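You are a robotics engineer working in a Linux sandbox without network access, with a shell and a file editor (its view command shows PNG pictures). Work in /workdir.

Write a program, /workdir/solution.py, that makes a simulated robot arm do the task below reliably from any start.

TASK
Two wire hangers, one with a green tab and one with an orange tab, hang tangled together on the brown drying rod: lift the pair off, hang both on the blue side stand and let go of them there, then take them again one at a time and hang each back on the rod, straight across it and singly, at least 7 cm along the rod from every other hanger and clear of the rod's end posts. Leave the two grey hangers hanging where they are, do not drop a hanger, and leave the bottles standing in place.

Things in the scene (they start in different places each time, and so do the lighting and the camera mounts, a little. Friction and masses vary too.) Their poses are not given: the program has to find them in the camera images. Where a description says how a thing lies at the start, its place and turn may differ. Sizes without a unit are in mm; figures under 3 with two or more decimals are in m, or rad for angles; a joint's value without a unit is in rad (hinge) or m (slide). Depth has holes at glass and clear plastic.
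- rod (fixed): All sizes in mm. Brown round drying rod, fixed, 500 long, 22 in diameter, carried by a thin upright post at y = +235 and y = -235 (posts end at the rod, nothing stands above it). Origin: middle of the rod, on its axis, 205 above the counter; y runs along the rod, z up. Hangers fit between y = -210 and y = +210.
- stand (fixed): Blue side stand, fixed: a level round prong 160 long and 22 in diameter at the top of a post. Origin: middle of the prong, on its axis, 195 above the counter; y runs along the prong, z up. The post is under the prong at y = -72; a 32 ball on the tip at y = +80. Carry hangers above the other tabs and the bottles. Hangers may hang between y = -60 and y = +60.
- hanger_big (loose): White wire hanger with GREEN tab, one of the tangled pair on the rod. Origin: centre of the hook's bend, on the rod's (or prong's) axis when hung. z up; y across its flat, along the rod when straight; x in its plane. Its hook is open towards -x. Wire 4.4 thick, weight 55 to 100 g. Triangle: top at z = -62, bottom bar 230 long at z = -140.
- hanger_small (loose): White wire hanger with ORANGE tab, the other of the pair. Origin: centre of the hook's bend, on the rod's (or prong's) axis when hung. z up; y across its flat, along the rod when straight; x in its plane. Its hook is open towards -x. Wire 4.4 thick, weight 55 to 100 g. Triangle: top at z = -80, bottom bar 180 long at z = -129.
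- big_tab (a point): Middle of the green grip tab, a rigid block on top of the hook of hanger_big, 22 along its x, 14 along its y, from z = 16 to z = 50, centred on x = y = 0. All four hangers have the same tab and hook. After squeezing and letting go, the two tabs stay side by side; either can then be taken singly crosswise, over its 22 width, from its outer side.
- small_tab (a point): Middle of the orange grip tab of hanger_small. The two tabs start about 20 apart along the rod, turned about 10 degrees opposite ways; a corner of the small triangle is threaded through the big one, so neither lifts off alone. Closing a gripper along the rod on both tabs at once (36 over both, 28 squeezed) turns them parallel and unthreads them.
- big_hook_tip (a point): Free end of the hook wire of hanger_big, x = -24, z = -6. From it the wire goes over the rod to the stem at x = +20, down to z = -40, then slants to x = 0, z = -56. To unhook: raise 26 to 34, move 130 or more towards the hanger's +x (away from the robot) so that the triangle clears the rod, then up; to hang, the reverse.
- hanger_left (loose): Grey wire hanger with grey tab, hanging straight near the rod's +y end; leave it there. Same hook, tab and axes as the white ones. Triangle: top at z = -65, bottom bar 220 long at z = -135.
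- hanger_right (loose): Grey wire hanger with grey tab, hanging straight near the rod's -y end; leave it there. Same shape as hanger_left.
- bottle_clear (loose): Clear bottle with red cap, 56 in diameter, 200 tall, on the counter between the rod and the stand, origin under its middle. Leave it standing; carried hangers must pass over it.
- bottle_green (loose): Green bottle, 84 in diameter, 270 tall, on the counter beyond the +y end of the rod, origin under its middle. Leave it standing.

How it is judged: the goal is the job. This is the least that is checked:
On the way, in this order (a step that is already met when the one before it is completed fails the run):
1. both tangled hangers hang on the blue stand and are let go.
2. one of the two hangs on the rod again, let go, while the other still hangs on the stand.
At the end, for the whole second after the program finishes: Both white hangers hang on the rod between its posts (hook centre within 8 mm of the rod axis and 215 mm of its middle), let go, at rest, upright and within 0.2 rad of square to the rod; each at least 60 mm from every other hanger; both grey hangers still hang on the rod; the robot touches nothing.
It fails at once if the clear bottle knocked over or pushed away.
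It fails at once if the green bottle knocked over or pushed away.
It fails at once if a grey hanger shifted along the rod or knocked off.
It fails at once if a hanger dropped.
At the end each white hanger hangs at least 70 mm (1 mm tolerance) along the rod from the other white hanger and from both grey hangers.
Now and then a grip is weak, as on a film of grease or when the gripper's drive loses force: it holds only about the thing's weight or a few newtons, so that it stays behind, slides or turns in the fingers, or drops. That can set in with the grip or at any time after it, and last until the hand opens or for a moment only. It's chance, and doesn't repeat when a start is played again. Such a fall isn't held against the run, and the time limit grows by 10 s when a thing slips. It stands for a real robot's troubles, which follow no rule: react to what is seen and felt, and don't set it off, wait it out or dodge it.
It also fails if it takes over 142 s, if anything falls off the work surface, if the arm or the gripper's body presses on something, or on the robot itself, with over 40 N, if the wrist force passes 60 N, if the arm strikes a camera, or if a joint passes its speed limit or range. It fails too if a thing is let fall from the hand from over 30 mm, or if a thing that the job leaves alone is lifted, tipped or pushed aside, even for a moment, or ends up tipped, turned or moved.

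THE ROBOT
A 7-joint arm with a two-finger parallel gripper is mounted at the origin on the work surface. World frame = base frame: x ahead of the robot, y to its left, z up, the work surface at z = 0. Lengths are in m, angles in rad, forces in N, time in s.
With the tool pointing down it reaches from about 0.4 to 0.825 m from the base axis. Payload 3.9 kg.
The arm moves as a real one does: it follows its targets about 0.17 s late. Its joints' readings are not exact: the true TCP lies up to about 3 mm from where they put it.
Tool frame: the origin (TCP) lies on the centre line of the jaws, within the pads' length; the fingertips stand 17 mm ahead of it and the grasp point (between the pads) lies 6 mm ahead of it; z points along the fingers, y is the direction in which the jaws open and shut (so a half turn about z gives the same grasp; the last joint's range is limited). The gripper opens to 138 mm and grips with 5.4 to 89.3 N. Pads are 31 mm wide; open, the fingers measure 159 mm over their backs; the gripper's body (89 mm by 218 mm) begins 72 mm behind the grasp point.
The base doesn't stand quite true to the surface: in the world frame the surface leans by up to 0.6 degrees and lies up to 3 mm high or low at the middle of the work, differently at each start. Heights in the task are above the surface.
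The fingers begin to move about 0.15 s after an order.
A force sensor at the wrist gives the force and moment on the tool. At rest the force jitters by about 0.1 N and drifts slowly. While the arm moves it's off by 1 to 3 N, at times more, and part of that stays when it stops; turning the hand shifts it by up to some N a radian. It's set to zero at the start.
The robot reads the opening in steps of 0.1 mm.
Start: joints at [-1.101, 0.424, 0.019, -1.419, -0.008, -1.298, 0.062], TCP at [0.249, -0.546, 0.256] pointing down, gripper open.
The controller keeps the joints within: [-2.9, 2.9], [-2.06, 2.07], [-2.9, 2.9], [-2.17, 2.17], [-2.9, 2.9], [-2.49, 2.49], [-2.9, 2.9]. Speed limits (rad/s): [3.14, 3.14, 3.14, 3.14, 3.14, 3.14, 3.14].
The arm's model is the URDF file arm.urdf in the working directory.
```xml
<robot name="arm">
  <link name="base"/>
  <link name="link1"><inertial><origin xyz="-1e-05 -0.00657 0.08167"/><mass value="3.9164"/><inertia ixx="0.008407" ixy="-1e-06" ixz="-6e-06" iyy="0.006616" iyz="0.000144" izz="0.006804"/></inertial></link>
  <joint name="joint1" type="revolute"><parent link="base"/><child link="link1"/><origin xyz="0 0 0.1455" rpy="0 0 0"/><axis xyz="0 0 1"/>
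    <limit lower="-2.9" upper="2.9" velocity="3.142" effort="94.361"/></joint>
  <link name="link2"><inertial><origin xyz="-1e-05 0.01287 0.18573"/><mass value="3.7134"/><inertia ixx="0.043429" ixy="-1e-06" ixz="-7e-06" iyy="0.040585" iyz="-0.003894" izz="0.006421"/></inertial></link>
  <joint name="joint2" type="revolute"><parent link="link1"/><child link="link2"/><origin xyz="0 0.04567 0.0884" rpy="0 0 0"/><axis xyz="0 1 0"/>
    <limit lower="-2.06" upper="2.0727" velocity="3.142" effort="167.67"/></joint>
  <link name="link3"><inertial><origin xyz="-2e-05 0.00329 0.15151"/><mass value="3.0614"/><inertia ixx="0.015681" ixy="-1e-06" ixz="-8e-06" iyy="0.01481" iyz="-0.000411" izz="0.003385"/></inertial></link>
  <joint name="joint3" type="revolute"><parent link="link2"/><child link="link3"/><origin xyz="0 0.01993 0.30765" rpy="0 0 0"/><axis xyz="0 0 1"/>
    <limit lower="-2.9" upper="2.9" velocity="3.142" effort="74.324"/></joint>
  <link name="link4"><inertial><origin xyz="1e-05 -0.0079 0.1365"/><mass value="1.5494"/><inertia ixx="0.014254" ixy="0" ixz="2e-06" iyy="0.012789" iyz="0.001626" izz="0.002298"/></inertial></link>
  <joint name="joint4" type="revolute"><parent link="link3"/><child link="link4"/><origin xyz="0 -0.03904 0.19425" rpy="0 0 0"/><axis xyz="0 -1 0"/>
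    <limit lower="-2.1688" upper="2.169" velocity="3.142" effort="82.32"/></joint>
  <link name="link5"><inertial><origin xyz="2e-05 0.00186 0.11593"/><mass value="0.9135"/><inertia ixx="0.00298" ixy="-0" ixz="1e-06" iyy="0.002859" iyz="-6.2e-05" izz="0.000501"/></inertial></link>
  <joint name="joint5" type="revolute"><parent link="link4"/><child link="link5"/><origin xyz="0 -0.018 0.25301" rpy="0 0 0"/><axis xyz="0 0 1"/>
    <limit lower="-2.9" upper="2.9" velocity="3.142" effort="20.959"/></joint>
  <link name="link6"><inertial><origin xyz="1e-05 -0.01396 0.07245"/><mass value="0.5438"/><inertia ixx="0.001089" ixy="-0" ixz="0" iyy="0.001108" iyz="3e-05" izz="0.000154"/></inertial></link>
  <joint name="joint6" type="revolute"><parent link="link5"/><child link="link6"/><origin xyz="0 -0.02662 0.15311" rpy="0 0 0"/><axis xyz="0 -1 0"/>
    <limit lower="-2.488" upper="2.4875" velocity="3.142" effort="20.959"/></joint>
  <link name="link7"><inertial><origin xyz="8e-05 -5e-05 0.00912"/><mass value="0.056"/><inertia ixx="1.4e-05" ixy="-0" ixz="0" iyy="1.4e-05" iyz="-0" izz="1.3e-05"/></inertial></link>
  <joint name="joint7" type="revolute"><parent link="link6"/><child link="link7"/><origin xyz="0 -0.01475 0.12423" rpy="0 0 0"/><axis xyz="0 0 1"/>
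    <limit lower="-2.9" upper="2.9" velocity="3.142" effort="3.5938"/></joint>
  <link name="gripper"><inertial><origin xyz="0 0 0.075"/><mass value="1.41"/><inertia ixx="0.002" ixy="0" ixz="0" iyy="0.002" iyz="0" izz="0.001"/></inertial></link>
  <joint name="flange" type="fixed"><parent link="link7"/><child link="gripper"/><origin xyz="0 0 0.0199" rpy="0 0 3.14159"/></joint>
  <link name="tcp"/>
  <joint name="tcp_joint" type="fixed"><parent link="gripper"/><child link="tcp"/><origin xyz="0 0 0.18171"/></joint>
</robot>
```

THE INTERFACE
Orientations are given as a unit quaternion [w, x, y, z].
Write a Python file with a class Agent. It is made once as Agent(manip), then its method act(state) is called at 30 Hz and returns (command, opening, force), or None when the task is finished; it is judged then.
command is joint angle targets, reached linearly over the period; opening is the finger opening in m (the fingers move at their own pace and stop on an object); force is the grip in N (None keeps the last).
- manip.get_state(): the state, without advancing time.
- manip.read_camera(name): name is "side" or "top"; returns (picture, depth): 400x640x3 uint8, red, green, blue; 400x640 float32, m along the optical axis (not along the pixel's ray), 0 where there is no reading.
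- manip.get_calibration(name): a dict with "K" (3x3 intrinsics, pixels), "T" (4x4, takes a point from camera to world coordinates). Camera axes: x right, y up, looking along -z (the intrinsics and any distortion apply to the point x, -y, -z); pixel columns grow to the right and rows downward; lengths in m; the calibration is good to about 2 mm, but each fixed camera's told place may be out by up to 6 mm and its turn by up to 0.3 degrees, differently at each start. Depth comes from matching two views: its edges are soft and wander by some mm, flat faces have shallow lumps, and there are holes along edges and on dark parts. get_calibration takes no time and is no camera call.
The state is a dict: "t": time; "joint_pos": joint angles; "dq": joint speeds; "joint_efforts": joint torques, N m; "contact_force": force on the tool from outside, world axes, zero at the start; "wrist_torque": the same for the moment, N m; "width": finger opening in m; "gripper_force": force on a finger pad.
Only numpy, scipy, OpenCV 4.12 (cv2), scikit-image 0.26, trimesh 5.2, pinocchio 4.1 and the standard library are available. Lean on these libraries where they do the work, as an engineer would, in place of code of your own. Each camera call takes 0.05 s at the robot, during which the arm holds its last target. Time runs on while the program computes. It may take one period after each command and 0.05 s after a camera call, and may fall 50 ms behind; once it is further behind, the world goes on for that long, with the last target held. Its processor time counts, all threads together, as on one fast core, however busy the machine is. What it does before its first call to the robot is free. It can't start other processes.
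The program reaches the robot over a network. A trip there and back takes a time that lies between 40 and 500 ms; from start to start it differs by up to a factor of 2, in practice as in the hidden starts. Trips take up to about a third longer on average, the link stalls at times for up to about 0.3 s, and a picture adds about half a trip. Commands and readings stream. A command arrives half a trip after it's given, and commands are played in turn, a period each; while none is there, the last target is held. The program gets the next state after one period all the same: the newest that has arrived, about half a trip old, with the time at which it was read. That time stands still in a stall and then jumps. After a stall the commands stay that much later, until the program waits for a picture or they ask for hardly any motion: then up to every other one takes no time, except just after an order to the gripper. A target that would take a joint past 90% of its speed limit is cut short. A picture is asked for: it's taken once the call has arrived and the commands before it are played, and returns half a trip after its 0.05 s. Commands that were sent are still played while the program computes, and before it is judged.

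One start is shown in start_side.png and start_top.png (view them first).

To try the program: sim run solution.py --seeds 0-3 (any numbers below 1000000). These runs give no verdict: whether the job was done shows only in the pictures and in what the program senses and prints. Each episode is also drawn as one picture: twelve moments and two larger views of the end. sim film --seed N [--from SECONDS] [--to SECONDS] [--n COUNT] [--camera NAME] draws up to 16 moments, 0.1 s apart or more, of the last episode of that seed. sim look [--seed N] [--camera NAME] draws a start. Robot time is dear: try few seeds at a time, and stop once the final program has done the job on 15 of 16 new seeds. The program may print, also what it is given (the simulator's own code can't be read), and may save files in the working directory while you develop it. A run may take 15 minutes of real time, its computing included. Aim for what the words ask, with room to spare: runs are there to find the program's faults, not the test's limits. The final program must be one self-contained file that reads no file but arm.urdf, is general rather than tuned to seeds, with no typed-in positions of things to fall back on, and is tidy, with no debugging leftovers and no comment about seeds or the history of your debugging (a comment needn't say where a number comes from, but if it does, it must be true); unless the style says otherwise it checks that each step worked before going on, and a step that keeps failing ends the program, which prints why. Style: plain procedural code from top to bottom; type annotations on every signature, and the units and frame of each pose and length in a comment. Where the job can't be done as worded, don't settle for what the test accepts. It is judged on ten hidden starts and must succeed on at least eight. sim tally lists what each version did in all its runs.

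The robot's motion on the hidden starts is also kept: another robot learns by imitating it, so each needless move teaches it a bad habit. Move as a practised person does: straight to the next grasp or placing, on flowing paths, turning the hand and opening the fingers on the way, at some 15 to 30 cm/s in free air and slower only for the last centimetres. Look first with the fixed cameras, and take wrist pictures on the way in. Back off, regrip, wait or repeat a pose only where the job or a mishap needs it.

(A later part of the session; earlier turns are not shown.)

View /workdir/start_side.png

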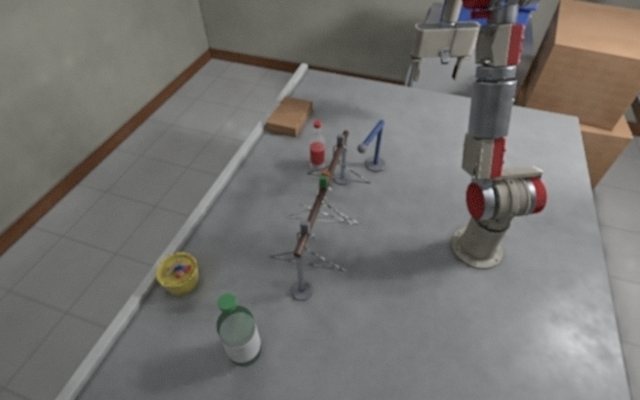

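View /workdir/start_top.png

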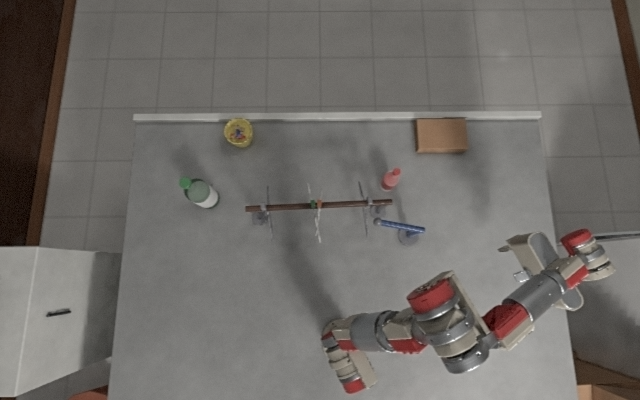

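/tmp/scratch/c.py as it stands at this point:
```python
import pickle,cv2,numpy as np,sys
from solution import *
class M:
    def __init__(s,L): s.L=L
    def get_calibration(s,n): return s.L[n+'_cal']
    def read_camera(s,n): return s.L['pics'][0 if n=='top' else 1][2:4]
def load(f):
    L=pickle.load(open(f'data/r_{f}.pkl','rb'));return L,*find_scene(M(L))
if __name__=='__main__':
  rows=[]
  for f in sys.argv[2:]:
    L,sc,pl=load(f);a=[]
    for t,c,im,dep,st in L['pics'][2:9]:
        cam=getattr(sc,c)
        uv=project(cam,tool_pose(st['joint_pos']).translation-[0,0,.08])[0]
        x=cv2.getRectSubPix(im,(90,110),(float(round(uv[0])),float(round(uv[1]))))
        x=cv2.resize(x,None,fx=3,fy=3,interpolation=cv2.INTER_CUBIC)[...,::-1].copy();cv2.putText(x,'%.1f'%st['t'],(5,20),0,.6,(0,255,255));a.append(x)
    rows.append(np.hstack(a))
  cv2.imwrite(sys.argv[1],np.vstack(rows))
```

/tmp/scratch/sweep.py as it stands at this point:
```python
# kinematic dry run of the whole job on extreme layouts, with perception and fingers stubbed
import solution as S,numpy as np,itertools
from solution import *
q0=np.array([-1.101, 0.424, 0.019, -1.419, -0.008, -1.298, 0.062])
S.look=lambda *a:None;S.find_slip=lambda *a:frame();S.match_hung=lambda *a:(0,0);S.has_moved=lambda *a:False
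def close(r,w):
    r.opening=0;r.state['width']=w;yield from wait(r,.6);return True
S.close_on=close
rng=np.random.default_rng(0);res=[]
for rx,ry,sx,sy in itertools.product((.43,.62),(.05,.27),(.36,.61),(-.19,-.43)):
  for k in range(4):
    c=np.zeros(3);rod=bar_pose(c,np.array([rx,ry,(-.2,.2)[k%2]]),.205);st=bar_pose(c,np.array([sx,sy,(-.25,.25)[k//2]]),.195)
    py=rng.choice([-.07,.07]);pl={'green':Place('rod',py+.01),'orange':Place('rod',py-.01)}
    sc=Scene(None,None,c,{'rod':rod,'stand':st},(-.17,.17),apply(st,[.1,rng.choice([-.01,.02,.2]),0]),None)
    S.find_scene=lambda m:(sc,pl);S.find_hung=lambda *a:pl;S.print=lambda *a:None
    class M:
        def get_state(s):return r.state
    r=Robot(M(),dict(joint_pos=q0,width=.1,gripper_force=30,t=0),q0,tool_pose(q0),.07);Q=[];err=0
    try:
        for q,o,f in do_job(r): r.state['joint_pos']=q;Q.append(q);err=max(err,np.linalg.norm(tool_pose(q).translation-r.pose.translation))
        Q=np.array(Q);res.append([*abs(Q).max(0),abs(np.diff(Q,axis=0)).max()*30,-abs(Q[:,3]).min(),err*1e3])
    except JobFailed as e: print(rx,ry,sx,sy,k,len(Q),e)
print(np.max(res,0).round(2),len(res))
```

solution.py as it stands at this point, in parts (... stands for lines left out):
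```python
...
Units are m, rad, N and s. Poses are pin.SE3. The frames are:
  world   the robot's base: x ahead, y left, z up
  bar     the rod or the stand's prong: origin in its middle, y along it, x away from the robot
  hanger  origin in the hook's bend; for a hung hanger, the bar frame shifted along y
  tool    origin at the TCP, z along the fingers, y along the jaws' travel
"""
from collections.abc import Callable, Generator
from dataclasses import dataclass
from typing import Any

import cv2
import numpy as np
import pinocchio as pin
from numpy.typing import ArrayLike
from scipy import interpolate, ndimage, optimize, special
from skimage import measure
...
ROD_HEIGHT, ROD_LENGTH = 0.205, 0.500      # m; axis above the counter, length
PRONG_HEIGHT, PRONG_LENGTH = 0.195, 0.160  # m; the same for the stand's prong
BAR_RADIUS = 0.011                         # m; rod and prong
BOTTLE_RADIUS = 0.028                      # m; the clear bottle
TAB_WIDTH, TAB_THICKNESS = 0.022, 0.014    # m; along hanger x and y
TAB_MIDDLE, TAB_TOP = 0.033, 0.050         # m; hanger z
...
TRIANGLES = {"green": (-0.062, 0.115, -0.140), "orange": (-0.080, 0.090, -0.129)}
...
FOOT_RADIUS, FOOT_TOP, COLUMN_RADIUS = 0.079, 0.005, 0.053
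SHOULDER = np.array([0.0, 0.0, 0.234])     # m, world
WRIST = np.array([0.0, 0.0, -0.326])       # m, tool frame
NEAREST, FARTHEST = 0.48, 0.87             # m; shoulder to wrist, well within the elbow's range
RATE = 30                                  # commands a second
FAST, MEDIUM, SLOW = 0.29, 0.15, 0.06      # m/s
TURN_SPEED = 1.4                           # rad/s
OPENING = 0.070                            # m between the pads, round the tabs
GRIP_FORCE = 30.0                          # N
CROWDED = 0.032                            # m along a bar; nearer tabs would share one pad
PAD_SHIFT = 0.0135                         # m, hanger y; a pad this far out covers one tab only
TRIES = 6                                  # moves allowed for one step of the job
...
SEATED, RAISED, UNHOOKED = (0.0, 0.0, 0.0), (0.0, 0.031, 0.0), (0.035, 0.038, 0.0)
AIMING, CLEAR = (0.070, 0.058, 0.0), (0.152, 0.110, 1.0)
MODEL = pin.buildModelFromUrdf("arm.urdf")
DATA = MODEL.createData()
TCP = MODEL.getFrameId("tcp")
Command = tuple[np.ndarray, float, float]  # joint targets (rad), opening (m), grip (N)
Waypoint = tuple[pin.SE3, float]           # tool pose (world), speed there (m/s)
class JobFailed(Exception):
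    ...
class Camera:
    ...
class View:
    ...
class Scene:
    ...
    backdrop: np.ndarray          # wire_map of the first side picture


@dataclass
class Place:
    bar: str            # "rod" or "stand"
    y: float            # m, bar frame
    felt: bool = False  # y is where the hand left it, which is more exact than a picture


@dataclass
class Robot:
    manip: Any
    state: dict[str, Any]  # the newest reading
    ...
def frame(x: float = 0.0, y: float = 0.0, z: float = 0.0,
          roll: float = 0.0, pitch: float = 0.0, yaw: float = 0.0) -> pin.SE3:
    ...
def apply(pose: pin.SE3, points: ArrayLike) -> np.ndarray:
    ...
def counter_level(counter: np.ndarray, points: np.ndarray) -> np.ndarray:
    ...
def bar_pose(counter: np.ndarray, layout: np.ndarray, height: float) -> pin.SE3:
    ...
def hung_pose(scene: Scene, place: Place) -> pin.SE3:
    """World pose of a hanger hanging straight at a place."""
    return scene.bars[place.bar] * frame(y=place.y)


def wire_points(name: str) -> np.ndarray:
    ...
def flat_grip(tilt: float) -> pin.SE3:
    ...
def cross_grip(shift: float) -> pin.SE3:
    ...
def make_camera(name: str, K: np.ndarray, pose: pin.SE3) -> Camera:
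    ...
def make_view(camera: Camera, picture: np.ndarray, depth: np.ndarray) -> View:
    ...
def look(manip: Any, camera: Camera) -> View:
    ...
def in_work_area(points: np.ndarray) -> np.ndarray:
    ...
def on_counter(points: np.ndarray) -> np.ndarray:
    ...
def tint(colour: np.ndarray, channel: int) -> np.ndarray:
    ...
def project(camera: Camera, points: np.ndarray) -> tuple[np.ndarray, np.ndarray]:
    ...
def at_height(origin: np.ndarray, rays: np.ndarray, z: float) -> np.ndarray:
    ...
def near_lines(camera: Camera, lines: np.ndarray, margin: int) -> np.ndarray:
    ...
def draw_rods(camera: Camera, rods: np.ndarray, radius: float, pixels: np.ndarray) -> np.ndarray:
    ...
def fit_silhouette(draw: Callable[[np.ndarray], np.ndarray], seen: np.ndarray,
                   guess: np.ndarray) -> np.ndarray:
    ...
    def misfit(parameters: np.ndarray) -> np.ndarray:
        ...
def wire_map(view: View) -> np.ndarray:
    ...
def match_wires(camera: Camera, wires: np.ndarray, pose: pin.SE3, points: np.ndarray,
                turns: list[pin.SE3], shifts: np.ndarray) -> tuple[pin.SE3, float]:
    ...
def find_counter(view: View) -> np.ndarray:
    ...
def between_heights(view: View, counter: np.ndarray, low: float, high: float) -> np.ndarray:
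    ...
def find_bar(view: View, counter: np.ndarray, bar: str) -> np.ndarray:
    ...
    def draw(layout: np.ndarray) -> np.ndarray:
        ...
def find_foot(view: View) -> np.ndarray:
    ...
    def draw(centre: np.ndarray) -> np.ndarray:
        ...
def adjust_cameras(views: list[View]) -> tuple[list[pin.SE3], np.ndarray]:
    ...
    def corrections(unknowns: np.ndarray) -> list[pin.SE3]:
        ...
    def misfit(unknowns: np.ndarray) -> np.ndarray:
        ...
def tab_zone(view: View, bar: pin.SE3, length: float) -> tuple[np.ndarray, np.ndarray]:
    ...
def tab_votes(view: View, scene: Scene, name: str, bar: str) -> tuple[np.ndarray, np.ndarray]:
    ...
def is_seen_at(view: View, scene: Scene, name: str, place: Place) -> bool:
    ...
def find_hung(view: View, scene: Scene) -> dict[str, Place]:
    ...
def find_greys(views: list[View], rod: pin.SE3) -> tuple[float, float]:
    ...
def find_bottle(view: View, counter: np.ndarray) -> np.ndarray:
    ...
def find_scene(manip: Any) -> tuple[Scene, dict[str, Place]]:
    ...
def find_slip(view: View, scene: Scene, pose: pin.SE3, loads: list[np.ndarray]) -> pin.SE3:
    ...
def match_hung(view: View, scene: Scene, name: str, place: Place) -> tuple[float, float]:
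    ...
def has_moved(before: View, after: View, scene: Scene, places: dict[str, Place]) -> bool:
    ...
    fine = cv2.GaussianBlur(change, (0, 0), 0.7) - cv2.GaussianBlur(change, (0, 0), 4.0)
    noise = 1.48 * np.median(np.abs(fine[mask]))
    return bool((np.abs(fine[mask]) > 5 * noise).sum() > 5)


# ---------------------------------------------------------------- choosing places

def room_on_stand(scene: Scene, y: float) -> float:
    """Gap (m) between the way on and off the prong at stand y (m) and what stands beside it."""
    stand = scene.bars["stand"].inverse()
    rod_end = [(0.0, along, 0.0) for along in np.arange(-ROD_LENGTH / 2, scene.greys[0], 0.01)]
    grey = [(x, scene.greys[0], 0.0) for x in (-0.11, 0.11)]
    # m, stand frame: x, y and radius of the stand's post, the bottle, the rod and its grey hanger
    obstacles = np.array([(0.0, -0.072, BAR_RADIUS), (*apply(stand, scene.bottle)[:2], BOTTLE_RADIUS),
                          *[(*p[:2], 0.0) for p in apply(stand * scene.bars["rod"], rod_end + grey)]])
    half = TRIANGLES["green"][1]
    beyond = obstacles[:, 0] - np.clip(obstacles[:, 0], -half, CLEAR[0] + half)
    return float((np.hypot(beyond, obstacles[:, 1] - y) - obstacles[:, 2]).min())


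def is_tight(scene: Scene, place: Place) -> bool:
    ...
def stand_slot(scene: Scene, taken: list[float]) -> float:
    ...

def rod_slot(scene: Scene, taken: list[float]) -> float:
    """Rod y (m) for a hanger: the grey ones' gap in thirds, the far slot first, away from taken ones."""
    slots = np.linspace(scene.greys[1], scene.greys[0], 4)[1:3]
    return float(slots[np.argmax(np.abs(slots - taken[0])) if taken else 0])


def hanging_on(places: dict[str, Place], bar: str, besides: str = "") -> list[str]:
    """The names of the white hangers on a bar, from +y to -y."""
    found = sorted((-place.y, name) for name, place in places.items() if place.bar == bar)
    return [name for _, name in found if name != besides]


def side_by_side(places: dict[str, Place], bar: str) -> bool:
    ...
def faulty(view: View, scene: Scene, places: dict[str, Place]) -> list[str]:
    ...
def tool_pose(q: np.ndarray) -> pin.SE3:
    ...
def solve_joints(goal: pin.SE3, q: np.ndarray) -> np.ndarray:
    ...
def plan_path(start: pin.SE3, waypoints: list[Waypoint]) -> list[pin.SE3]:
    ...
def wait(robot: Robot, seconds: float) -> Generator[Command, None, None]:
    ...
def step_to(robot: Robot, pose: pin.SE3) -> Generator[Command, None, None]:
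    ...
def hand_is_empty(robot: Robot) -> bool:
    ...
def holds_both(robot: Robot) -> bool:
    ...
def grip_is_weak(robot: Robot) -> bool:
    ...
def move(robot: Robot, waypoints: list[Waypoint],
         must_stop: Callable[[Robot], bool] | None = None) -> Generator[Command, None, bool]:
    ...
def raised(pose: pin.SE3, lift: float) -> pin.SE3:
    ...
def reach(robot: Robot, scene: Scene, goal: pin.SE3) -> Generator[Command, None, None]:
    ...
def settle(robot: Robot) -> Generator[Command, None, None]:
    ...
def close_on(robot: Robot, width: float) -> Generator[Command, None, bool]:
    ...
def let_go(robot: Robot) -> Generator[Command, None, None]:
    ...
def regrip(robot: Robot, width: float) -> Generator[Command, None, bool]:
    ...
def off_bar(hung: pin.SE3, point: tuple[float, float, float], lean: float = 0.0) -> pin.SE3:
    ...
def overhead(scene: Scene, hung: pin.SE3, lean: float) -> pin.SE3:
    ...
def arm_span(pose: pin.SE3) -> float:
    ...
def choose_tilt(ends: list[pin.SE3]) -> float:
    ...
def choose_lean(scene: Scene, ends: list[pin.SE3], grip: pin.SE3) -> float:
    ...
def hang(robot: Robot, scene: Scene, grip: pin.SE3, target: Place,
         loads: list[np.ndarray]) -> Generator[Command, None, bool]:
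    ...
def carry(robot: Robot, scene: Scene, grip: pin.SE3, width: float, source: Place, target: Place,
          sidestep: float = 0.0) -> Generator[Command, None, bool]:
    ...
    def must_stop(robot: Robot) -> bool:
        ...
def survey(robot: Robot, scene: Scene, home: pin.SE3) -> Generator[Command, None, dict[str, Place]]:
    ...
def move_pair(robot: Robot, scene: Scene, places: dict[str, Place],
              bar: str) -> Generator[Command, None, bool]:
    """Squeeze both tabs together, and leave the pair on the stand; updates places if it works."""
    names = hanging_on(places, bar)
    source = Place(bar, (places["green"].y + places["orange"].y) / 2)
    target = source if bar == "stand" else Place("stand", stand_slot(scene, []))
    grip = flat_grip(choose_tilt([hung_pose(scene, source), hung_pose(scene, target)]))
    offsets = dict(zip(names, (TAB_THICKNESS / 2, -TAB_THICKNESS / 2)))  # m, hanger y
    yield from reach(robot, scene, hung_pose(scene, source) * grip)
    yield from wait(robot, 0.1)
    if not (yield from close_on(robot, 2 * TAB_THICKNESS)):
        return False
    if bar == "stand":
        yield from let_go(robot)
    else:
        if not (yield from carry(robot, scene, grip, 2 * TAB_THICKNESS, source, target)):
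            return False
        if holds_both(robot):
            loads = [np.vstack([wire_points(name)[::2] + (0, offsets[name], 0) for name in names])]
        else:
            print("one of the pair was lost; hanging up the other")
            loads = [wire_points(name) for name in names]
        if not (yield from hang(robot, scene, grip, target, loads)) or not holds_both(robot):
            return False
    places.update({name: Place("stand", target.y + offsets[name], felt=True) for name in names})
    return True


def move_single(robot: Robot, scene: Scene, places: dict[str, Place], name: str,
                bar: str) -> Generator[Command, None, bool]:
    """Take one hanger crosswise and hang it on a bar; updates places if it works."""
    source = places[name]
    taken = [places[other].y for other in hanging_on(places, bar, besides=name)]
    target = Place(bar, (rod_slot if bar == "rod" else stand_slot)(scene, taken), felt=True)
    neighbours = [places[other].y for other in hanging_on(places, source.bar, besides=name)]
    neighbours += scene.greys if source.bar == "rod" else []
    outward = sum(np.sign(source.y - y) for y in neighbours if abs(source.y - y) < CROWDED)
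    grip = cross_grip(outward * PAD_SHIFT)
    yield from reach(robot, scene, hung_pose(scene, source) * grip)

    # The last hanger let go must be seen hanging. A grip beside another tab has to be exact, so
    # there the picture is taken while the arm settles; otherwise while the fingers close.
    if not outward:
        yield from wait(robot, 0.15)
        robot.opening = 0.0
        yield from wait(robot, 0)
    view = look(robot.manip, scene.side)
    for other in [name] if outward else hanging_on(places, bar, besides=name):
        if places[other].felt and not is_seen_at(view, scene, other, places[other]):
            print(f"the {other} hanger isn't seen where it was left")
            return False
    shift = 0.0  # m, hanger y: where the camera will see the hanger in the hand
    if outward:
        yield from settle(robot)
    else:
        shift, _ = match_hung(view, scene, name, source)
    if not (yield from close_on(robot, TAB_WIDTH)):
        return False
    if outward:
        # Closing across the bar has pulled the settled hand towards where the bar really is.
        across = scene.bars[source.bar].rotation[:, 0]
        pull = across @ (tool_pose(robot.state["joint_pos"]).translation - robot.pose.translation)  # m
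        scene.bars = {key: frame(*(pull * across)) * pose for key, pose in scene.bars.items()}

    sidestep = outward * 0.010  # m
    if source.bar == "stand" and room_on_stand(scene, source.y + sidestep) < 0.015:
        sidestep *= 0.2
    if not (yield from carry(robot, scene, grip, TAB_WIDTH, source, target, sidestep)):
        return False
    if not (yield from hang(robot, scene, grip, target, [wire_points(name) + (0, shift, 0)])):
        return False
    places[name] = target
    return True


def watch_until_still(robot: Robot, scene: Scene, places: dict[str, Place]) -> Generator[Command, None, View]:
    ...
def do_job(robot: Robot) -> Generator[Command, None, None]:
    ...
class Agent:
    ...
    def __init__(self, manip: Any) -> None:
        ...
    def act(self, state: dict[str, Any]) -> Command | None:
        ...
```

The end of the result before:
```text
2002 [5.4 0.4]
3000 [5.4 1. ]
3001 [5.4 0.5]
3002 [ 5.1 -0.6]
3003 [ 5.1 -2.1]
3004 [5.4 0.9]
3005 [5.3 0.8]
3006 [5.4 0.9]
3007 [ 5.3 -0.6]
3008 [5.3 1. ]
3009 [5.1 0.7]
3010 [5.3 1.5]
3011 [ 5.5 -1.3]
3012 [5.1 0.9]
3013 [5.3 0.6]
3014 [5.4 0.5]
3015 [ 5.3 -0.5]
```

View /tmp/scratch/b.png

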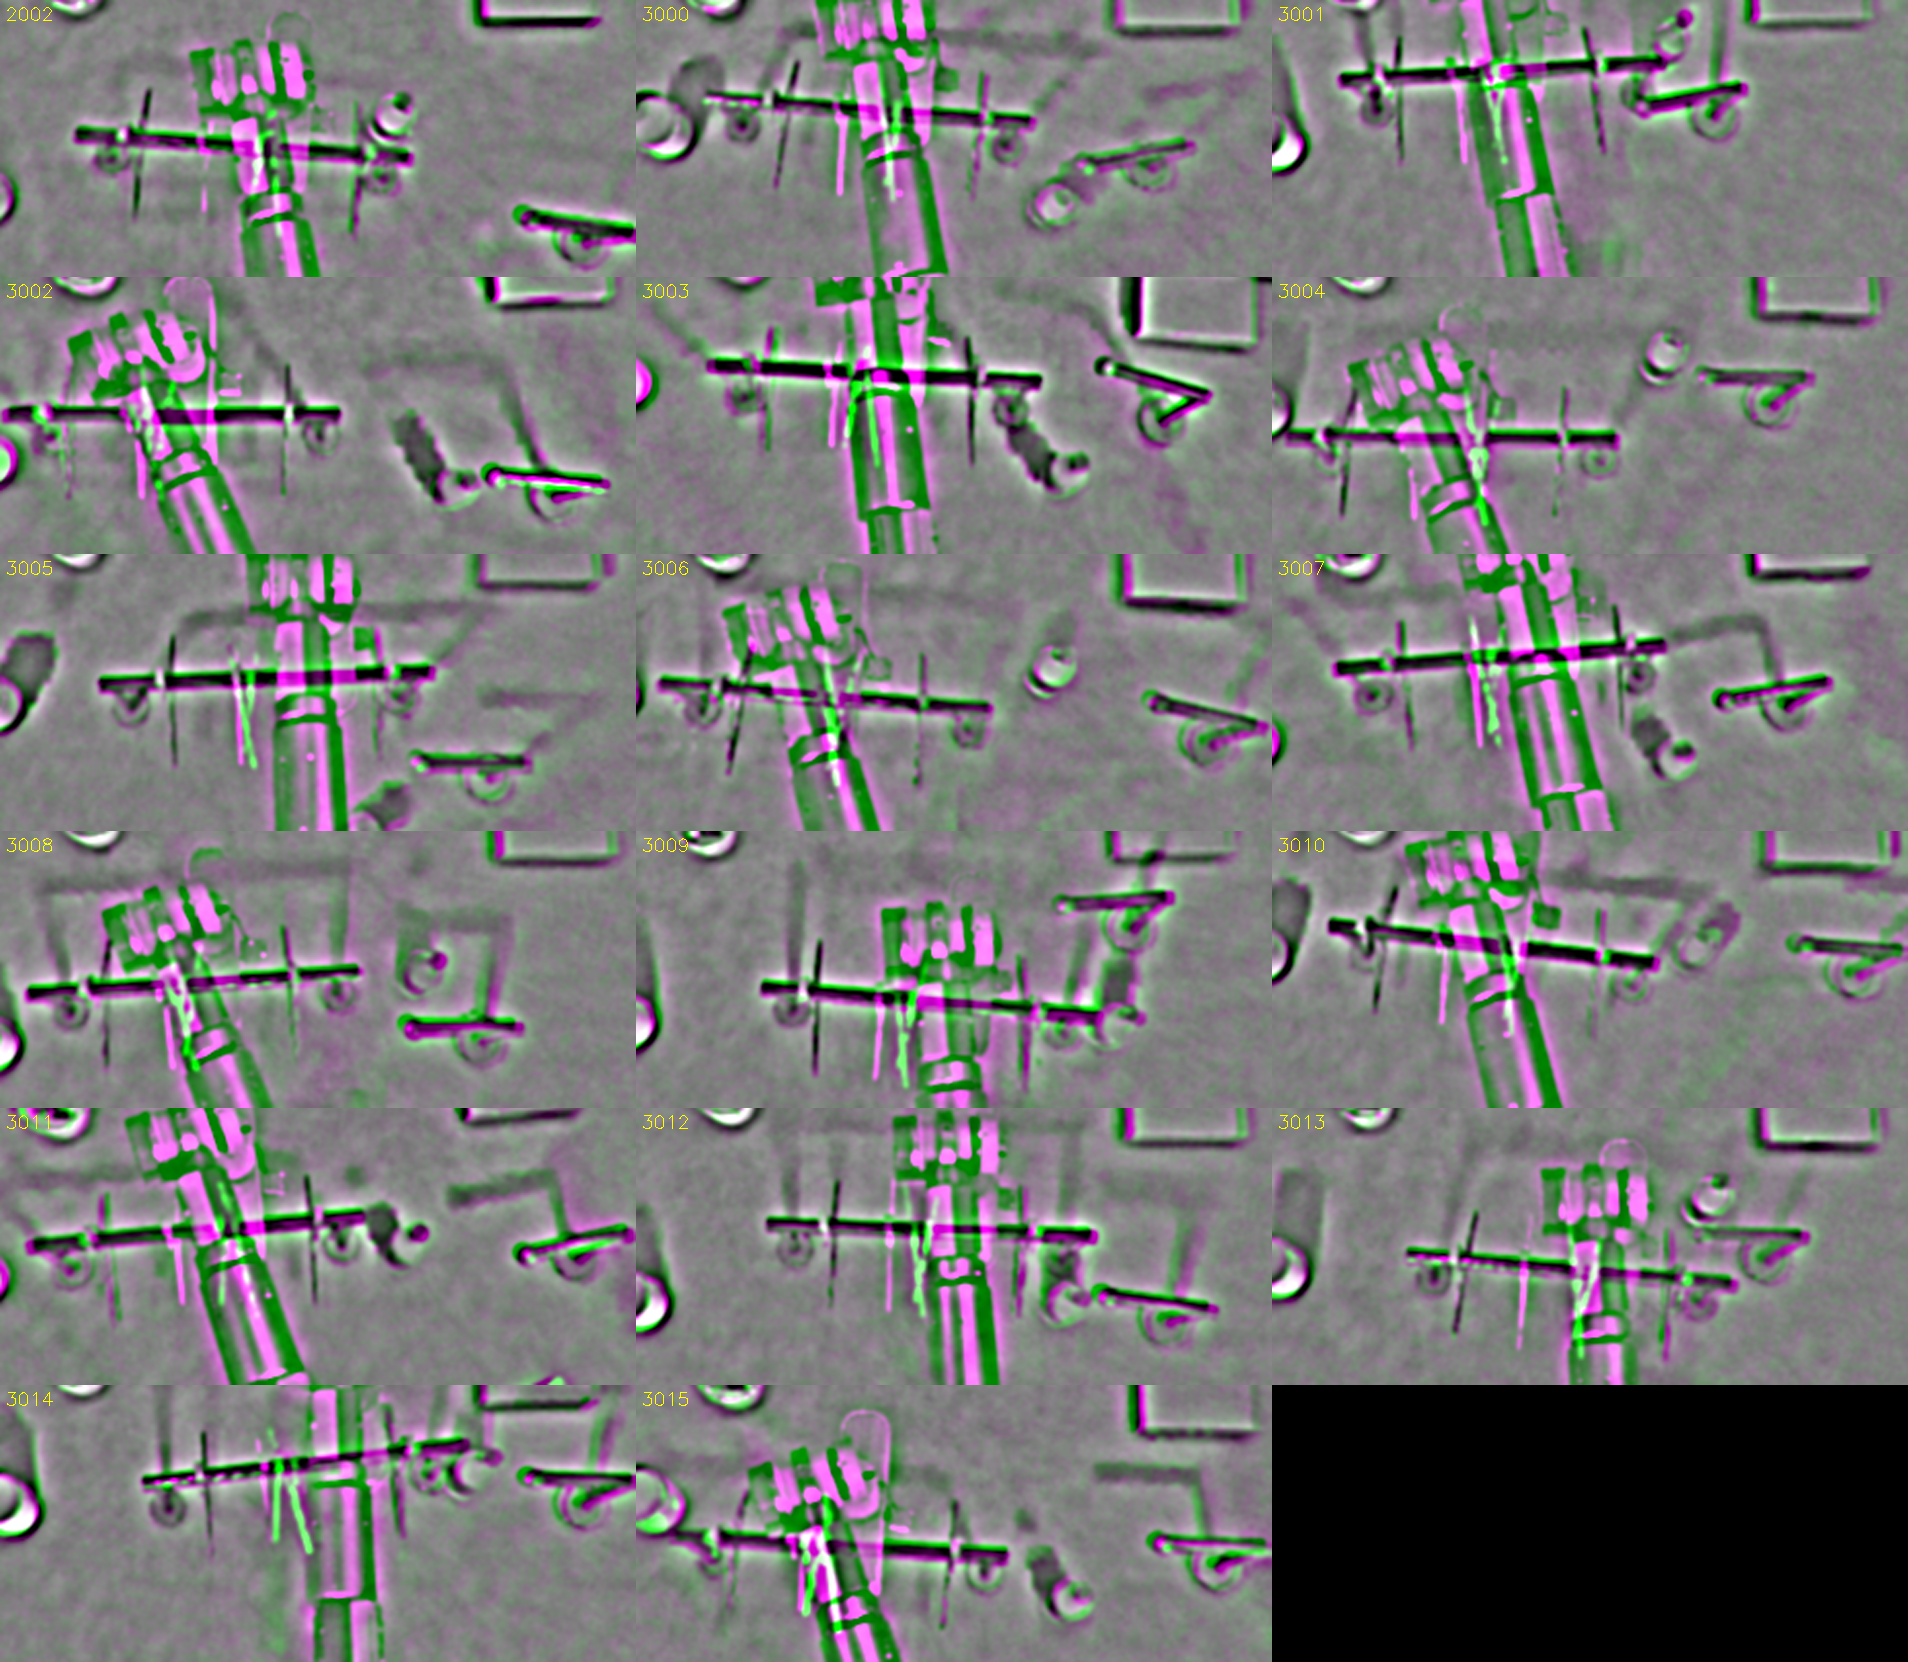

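```bash
cd /workdir; cp solution.py /tmp/scratch/; cp arm.urdf /tmp/scratch/; mkdir -p data; cat > grab2.py <<'E'
import pickle,time
class Agent:
    def __init__(s,m):
        L={'pics':[('',n,*m.read_camera(n),None) for n in('top','side')]}
        for n in('top','side'):L[n+'_cal']=m.get_calibration(n)
        n='g%d'%int(L['top_cal']['T'][0][3]*1e7);print(n);pickle.dump(L,open(f'data/r_{n}.pkl','wb'))
    def act(s,st): return None
E
sim run grab2.py --seeds 3000-3015 > o.txt; grep -o '^seed [0-9]*:\| g[0-9]*' o.txt | tr -d '\n' | sed 's/seed /\n/g' > /tmp/scratch/map.txt; mv data/* /tmp/scratch/data/; sim tally | tail -1; cd /tmp/scratch; cat > clr.py <<'E'
from c import *
import solution as S
np.set_printoptions(precision=0,suppress=True,linewidth=200)
q0=np.array([-1.101, 0.424, 0.019, -1.419, -0.008, -1.298, 0.062])
real=S.find_scene
scenes=[(l.split(':')[0],*load(l.split()[1])) for l in open(sys.argv[1] if sys.argv[1:] else 'map.txt').read().strip().split('\n')]
S.look=lambda *a:None;S.find_slip=lambda *a:frame();S.match_hung=lambda *a:(0,0);S.has_moved=lambda *a:False;S.is_seen_at=lambda *a:True;S.print=lambda *a:None
def close(r,w):
    r.opening=0;r.state['width']=w;yield from wait(r,.6);return True
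S.close_on=close
cur={};_c=S.carry
def carry(r,sc,grip,*a,**k):
    cur['g']=grip;return (yield from _c(r,sc,grip,*a,**k))
S.carry=carry
W=wire_points('green')
def box(P,c,h): return np.linalg.norm(np.maximum(abs(P-c)-h,0),axis=1).min()
for seed,L,sc,pl in scenes:
    S.find_scene=lambda m:(sc,pl);S.find_hung=lambda *a:pl;cur.clear()
    v=make_view(sc.top,*L['pics'][0][2:4]);gm=between_heights(v,sc.counter,.255,.28)&(tint(v.colour,1)>.05)&(v.points[...,1]>.2);gb=np.median(v.points[gm],0)
    bt=apply(frame(*sc.bottle),[(r*np.cos(a),r*np.sin(a),z) for r,z in((.014,0),(.028,-.06),(.028,-.1),(.028,-.14)) for a in np.arange(0,6.28,.3)])
    gp=apply(frame(*gb),[(r*np.cos(a),r*np.sin(a),z) for r,z in((.02,0),(.042,-.08)) for a in np.arange(0,6.28,.3)])
    gr=np.vstack([apply(sc.bars['rod']*frame(y=g),np.r_[W*[.96,1,.965],[(x,y,.05) for x in(-.011,.011) for y in(-.007,.007)],[(-.026,0,0),(.022,0,0)]]) for g in sc.greys])
    class M:
        def get_state(s):return r.state
    r=Robot(M(),dict(joint_pos=q0,width=.1,gripper_force=30,t=0),q0,tool_pose(q0),.07);best={}
    for i,(q,o,f) in enumerate(do_job(r)):
        r.state['joint_pos']=q;T=r.pose
        for n,P in(('bottle',bt),('green',gp),('grey',gr)):
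            Q=apply(T.inverse(),P);d={'body':box(Q,[0,0,-.12],[.045,.109,.054]),'cam':box(Q,[-.07,0,-.08],[.025,.02,.03]),'fing':box(Q,[0,0,-.025],[.016,.046,.042])}
            if o==0 and 'g' in cur and cur.get('on'): d['load']=np.linalg.norm(apply(T*cur['g'].inverse(),W)[:,None]-P,axis=2).min()
            for k,x in d.items():
                if x<best.get((k,n),(9,))[0]:best[k,n]=(x,i)
        if o>0: cur.pop('g',None)
        cur['on']=True
    b=sorted((round(x*1e3),*k,round(i/30,1)) for k,(x,i) in best.items())[:3]
    print(seed,'rod',sc.bars['rod'].translation[:2]*1e3,'stand',sc.bars['stand'].translation[:2]*1e3,'bot',apply(sc.bars['stand'].inverse(),sc.bottle)*1e3,'greys',np.array(sc.greys)*1e3,round(stand_slot(sc,[])*1e3),b)
E
python clr.py
```

```text
version 12, grab2.py: 16 runs, on seeds 3000-3015; peak wrist force 3 N, highest fall 0 mm, largest shift of a thing to be left alone 0 mm
3000 rod [532. 120.] stand [ 466. -291.] bot [-45. 124.   2.] greys [-175.  147.] 0 [(32, 'load', 'grey', 14.4), (41, 'cam', 'grey', 26.9), (49, 'fing', 'grey', 2.0)]
3001 rod [585. 115.] stand [ 544. -175.] bot [127. -11.  -0.] greys [-143.  189.] -48 [(1, 'load', 'bottle', 14.1), (31, 'load', 'grey', 6.7), (42, 'cam', 'grey', 29.5)]
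3002 rod [492. 227.] stand [ 386. -330.] bot [-10. 121.   1.] greys [-171.  187.] 0 [(25, 'load', 'grey', 27.7), (44, 'cam', 'grey', 30.7), (49, 'fing', 'grey', 2.3)]
3003 rod [560. 123.] stand [ 592. -306.] bot [-158.   83.    4.] greys [-152.  190.] 0 [(43, 'cam', 'grey', 28.6), (46, 'load', 'grey', 25.5), (59, 'fing', 'grey', 2.4)]
3004 rod [453. 201.] stand [ 563. -265.] bot [ 62. 128.   0.] greys [-163.  194.] 0 [(44, 'cam', 'grey', 28.8), (47, 'fing', 'grey', 2.1), (57, 'body', 'grey', 4.3)]
3005 rod [513.  58.] stand [ 388. -252.] bot [-99. 161.   3.] greys [-181.  159.] -2 [(29, 'load', 'grey', 14.2), (43, 'cam', 'grey', 26.5), (56, 'body', 'grey', 3.4)]
3006 rod [492. 182.] stand [ 491. -397.] bot [ 39. 233.   3.] greys [-142.  158.] 0 [(41, 'cam', 'grey', 30.1), (42, 'load', 'grey', 6.5), (47, 'fing', 'grey', 2.2)]
3007 rod [545. 132.] stand [ 478. -284.] bot [-65. 161.   2.] greys [-192.  167.] 0 [(28, 'load', 'grey', 24.8), (45, 'cam', 'grey', 27.6), (63, 'body', 'grey', 3.7)]
3008 rod [469. 192.] stand [ 403. -215.] bot [103.  45.   1.] greys [-145.  167.] -22 [(22, 'load', 'bottle', 14.0), (25, 'load', 'grey', 25.7), (41, 'cam', 'grey', 28.4)]
3009 rod [443.  10.] stand [ 596. -263.] bot [-179.    4.    1.] greys [-139.  198.] 48 [(37, 'fing', 'grey', 1.6), (42, 'cam', 'grey', 25.8), (48, 'load', 'bottle', 20.6)]
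3010 rod [529. 158.] stand [ 540. -394.] bot [  4. 226.  -0.] greys [-163.  193.] 0 [(44, 'cam', 'grey', 29.4), (46, 'fing', 'grey', 2.1), (53, 'load', 'grey', 6.3)]
3011 rod [516. 154.] stand [ 452. -416.] bot [ 69. 231.   1.] greys [-176.  162.] 0 [(27, 'load', 'grey', 6.3), (42, 'cam', 'grey', 29.2), (50, 'fing', 'grey', 2.4)]
3012 rod [519.  40.] stand [ 409. -307.] bot [ -8. 123.   1.] greys [-150.  163.] 0 [(27, 'load', 'grey', 24.1), (41, 'cam', 'grey', 26.9), (53, 'fing', 'grey', 2.1)]
3013 rod [461.  38.] stand [ 521. -243.] bot [85. 43.  2.] greys [-165.  177.] -24 [(22, 'load', 'bottle', 12.6), (41, 'fing', 'grey', 1.6), (42, 'body', 'grey', 9.2)]
3014 rod [575.  12.] stand [ 548. -418.] bot [ 34. 148.  -1.] greys [-155.  165.] 0 [(31, 'load', 'grey', 6.4), (41, 'cam', 'grey', 27.8), (57, 'body', 'grey', 4.1)]
3015 rod [475. 184.] stand [ 489. -381.] bot [-77. 205.   1.] greys [-166.  184.] 0 [(44, 'cam', 'grey', 30.0), (45, 'fing', 'grey', 2.1), (49, 'load', 'grey', 27.3)]
```

```bash
cd /workdir; rm -rf data grab2.py o.txt; cp pics/film_*_3001.png /tmp/scratch/ ; ls pics/film_*_3001.png; python - <<'E'
s=open('solution.py').read()
def rep(a,b,n=1):
    global s
    assert s.count(a)==n,(a,s.count(a))
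    s=s.replace(a,b)
def between(a,b,new):
    global s
    i=s.index(a);j=s.index(b,i);s=s[:i]+new+s[j:]
rep('import dataclass','import dataclass, replace')
rep('''    felt: bool = False  #''','''    yaw: float = 0.0    # rad, from square to the bar
    felt: bool = False  #''')
rep('''hanging straight at a place."""
    return scene.bars[place.bar] * frame(y=place.y)''','''hanging at a place."""
    return scene.bars[place.bar] * frame(y=place.y, yaw=place.yaw)''')
between('def room_on_stand','def hanging_on','''def room_on_stand(scene: Scene, place: Place) -> float:
    """Gap (m) between the way on and off a place on the stand and what stands beside it."""
    rod_end = [(0.0, y, 0.0) for y in np.arange(-ROD_LENGTH / 2, scene.greys[0], 0.01)]  # m, rod frame
    grey = [(x, scene.greys[0], 0.0) for x in (-0.11, 0.11)]                             # m, rod frame
    post = apply(scene.bars["stand"], (0.0, -0.072, 0.0))                                # m, world
    obstacles = np.vstack([post, scene.bottle, apply(scene.bars["rod"], rod_end + grey)])
    radii = np.pad([BAR_RADIUS, BOTTLE_RADIUS], (0, len(obstacles) - 2))
    x, y, _ = apply(hung_pose(scene, place).inverse(), obstacles).T
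    half = TRIANGLES["green"][1]
    return float((np.hypot(x - np.clip(x, -half, CLEAR[0] + half), y) - radii).min())


def is_tight(scene: Scene, place: Place) -> bool:
    """Whether there is little room beside the way to a place."""
    return place.bar == "stand" and room_on_stand(scene, place) < 0.028


def stand_slot(scene: Scene, taken: list[float]) -> Place:
    """The roomiest place on the stand, away from taken ones (m, stand y); turned only if tight."""
    best, best_score = Place("stand", 0.0), -np.inf
    for yaws in ((0.0,), (-0.08, 0.08), (-0.15, 0.15)):
        for place in (Place("stand", y, yaw) for yaw in yaws for y in np.linspace(-0.048, 0.048, 49)):
            room = min(room_on_stand(scene, place), 0.06, *[abs(place.y - y) / 2 for y in taken])
            score = room - 0.1 * abs(place.y)
            if score > best_score:
                best, best_score = place, score
        if not is_tight(scene, best):
            break
    return best


def rod_slot(scene: Scene, taken: list[float]) -> Place:
    """A place a third of the way between the grey hangers, away from a taken one (m, rod y)."""
    slots = np.linspace(scene.greys[1], scene.greys[0], 4)[1:3]
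    return Place("rod", float(slots[np.argmax(np.abs(slots - taken[0])) if taken else 0]))


''')
rep('Place("stand", stand_slot(scene, []))','stand_slot(scene, [])')
rep('Place("stand", target.y + offsets[name], felt=True)','replace(target, y=target.y + offsets[name], felt=True)')
rep('target = Place(bar, (rod_slot if bar == "rod" else stand_slot)(scene, taken), felt=True)','target = rod_slot(scene, taken) if bar == "rod" else stand_slot(scene, taken)')
rep('    places[name] = target\n','    places[name] = replace(target, felt=True)\n')
rep('room_on_stand(scene, source.y + sidestep) < 0.015','room_on_stand(scene, replace(source, y=source.y + sidestep)) < 0.018')
open('solution.py','w').write(s)
E
cp solution.py /tmp/scratch; cd /tmp/scratch; printf '\n21: 2853783\n138: 2597233\n118: 2533299\n173: 2659049\n175: 2386100\n20: 2651843\n1: 2527532\n' >> map.txt; sed -i 's/round(stand_slot(sc,\[\])\*1e3),b)/(round(stand_slot(sc,[]).y*1e3),stand_slot(sc,[]).yaw,round(room_on_stand(sc,stand_slot(sc,[]))*1e3)),b[:2])/' clr.py; python clr.py; python sweep.py
```

```text
pics/film_64_3001.png
3000 rod [532. 120.] stand [ 466. -291.] bot [-45. 124.   2.] greys [-175.  147.] (0, 0.0, 61) [(32, 'load', 'grey', 14.4), (41, 'cam', 'grey', 26.9)]
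3001 rod [585. 115.] stand [ 544. -175.] bot [127. -11.  -0.] greys [-143.  189.] (-40, -0.15, 20) [(11, 'load', 'bottle', 14.1), (31, 'load', 'grey', 6.7)]
3002 rod [492. 227.] stand [ 386. -330.] bot [-10. 121.   1.] greys [-171.  187.] (0, 0.0, 61) [(25, 'load', 'grey', 27.7), (44, 'cam', 'grey', 30.7)]
3003 rod [560. 123.] stand [ 592. -306.] bot [-158.   83.    4.] greys [-152.  190.] (0, 0.0, 61) [(43, 'cam', 'grey', 28.6), (46, 'load', 'grey', 25.5)]
3004 rod [453. 201.] stand [ 563. -265.] bot [ 62. 128.   0.] greys [-163.  194.] (0, 0.0, 61) [(44, 'cam', 'grey', 28.8), (47, 'fing', 'grey', 2.1)]
3005 rod [513.  58.] stand [ 388. -252.] bot [-99. 161.   3.] greys [-181.  159.] (-2, 0.0, 59) [(29, 'load', 'grey', 14.2), (43, 'cam', 'grey', 26.5)]
3006 rod [492. 182.] stand [ 491. -397.] bot [ 39. 233.   3.] greys [-142.  158.] (0, 0.0, 61) [(41, 'cam', 'grey', 30.1), (42, 'load', 'grey', 6.5)]
3007 rod [545. 132.] stand [ 478. -284.] bot [-65. 161.   2.] greys [-192.  167.] (0, 0.0, 61) [(28, 'load', 'grey', 24.8), (45, 'cam', 'grey', 27.6)]
3008 rod [469. 192.] stand [ 403. -215.] bot [103.  45.   1.] greys [-145.  167.] (-22, 0.0, 39) [(22, 'load', 'bottle', 14.0), (25, 'load', 'grey', 25.7)]
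3009 rod [443.  10.] stand [ 596. -263.] bot [-179.    4.    1.] greys [-139.  198.] (48, 0.0, 50) [(37, 'fing', 'grey', 1.6), (42, 'cam', 'grey', 25.8)]
3010 rod [529. 158.] stand [ 540. -394.] bot [  4. 226.  -0.] greys [-163.  193.] (0, 0.0, 61) [(44, 'cam', 'grey', 29.4), (46, 'fing', 'grey', 2.1)]
3011 rod [516. 154.] stand [ 452. -416.] bot [ 69. 231.   1.] greys [-176.  162.] (0, 0.0, 61) [(27, 'load', 'grey', 6.3), (42, 'cam', 'grey', 29.2)]
3012 rod [519.  40.] stand [ 409. -307.] bot [ -8. 123.   1.] greys [-150.  163.] (0, 0.0, 61) [(27, 'load', 'grey', 24.1), (41, 'cam', 'grey', 26.9)]
3013 rod [461.  38.] stand [ 521. -243.] bot [85. 43.  2.] greys [-165.  177.] (-24, 0.0, 37) [(22, 'load', 'bottle', 12.6), (41, 'fing', 'grey', 1.6)]
3014 rod [575.  12.] stand [ 548. -418.] bot [ 34. 148.  -1.] greys [-155.  165.] (0, 0.0, 61) [(31, 'load', 'grey', 6.4), (41, 'cam', 'grey', 27.8)]
3015 rod [475. 184.] stand [ 489. -381.] bot [-77. 205.   1.] greys [-166.  184.] (0, 0.0, 61) [(44, 'cam', 'grey', 30.0), (45, 'fing', 'grey', 2.1)]
21 rod [515. 103.] stand [ 428. -202.] bot [110.  -9.  -0.] greys [-164.  160.] (22, 0.15, 18) [(12, 'load', 'bottle', 23.3), (27, 'load', 'grey', 6.9)]
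138 rod [448. 136.] stand [ 520. -208.] bot [-67.   7.  -0.] greys [-143.  155.] (-36, 0.15, 25) [(17, 'load', 'bottle', 13.8), (25, 'fing', 'bottle', 12.4)]
118 rod [550. 198.] stand [ 374. -210.] bot [133.  -0.   1.] greys [-179.  179.] (48, 0.08, 31) [(24, 'load', 'bottle', 23.2), (30, 'load', 'grey', 25.2)]
173 rod [462.  86.] stand [ 521. -222.] bot [50. 30.  2.] greys [-180.  192.] (-30, 0.0, 31) [(23, 'load', 'bottle', 13.3), (24, 'fing', 'bottle', 12.0)]
175 rod [577. 183.] stand [ 381. -205.] bot [62. 29. -0.] greys [-188.  163.] (-30, 0.0, 31) [(22, 'load', 'bottle', 13.7), (28, 'fing', 'bottle', 12.6)]
20 rod [509.  87.] stand [ 380. -241.] bot [261.  24.  -0.] greys [-160.  154.] (-22, -0.08, 39) [(26, 'load', 'grey', 23.8), (34, 'load', 'bottle', 13.1)]
1 rod [456.  77.] stand [ 538. -259.] bot [-123.  -49.   -1.] greys [-158.  193.] (32, 0.0, 53) [(44, 'cam', 'grey', 26.6), (47, 'body', 'grey', 9.6)]
Traceback (most recent call last):
  File "/tmp/scratch/sweep.py", line 20, in <module>
    for q,o,f in do_job(r): r.state['joint_pos']=q;Q.append(q);err=max(err,np.linalg.norm(tool_pose(q).translation-r.pose.translation))
                 ~~~~~~^^^
  File "/tmp/scratch/solution.py", line 909, in do_job
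    worked = yield from move_single(robot, scene, places, waiting[0], "rod")
             ^^^^^^^^^^^^^^^^^^^^^^^^^^^^^^^^^^^^^^^^^^^^^^^^^^^^^^^^^^^^^^^
  File "/tmp/scratch/solution.py", line 845, in move_single
    if places[other].felt and not is_seen_at(view, scene, other, places[other]):
                                  ~~~~~~~~~~^^^^^^^^^^^^^^^^^^^^^^^^^^^^^^^^^^^
  File "/tmp/scratch/solution.py", line 384, in is_seen_at
    y, votes = tab_votes(view, scene, name, place.bar)
               ~~~~~~~~~^^^^^^^^^^^^^^^^^^^^^^^^^^^^^^
  File "/tmp/scratch/solution.py", line 372, in tab_votes
    v, u = tab_zone(view, scene.bars[bar], ROD_LENGTH if bar == "rod" else PRONG_LENGTH)
           ~~~~~~~~^^^^^^^^^^^^^^^^^^^^^^^^^^^^^^^^^^^^^^^^^^^^^^^^^^^^^^^^^^^^^^^^^^^^^
  File "/tmp/scratch/solution.py", line 364, in tab_zone
    v, u = np.nonzero(near_lines(view.camera, line, 9))
                                 ^^^^^^^^^^^
AttributeError: 'NoneType' object has no attribute 'camera'
```

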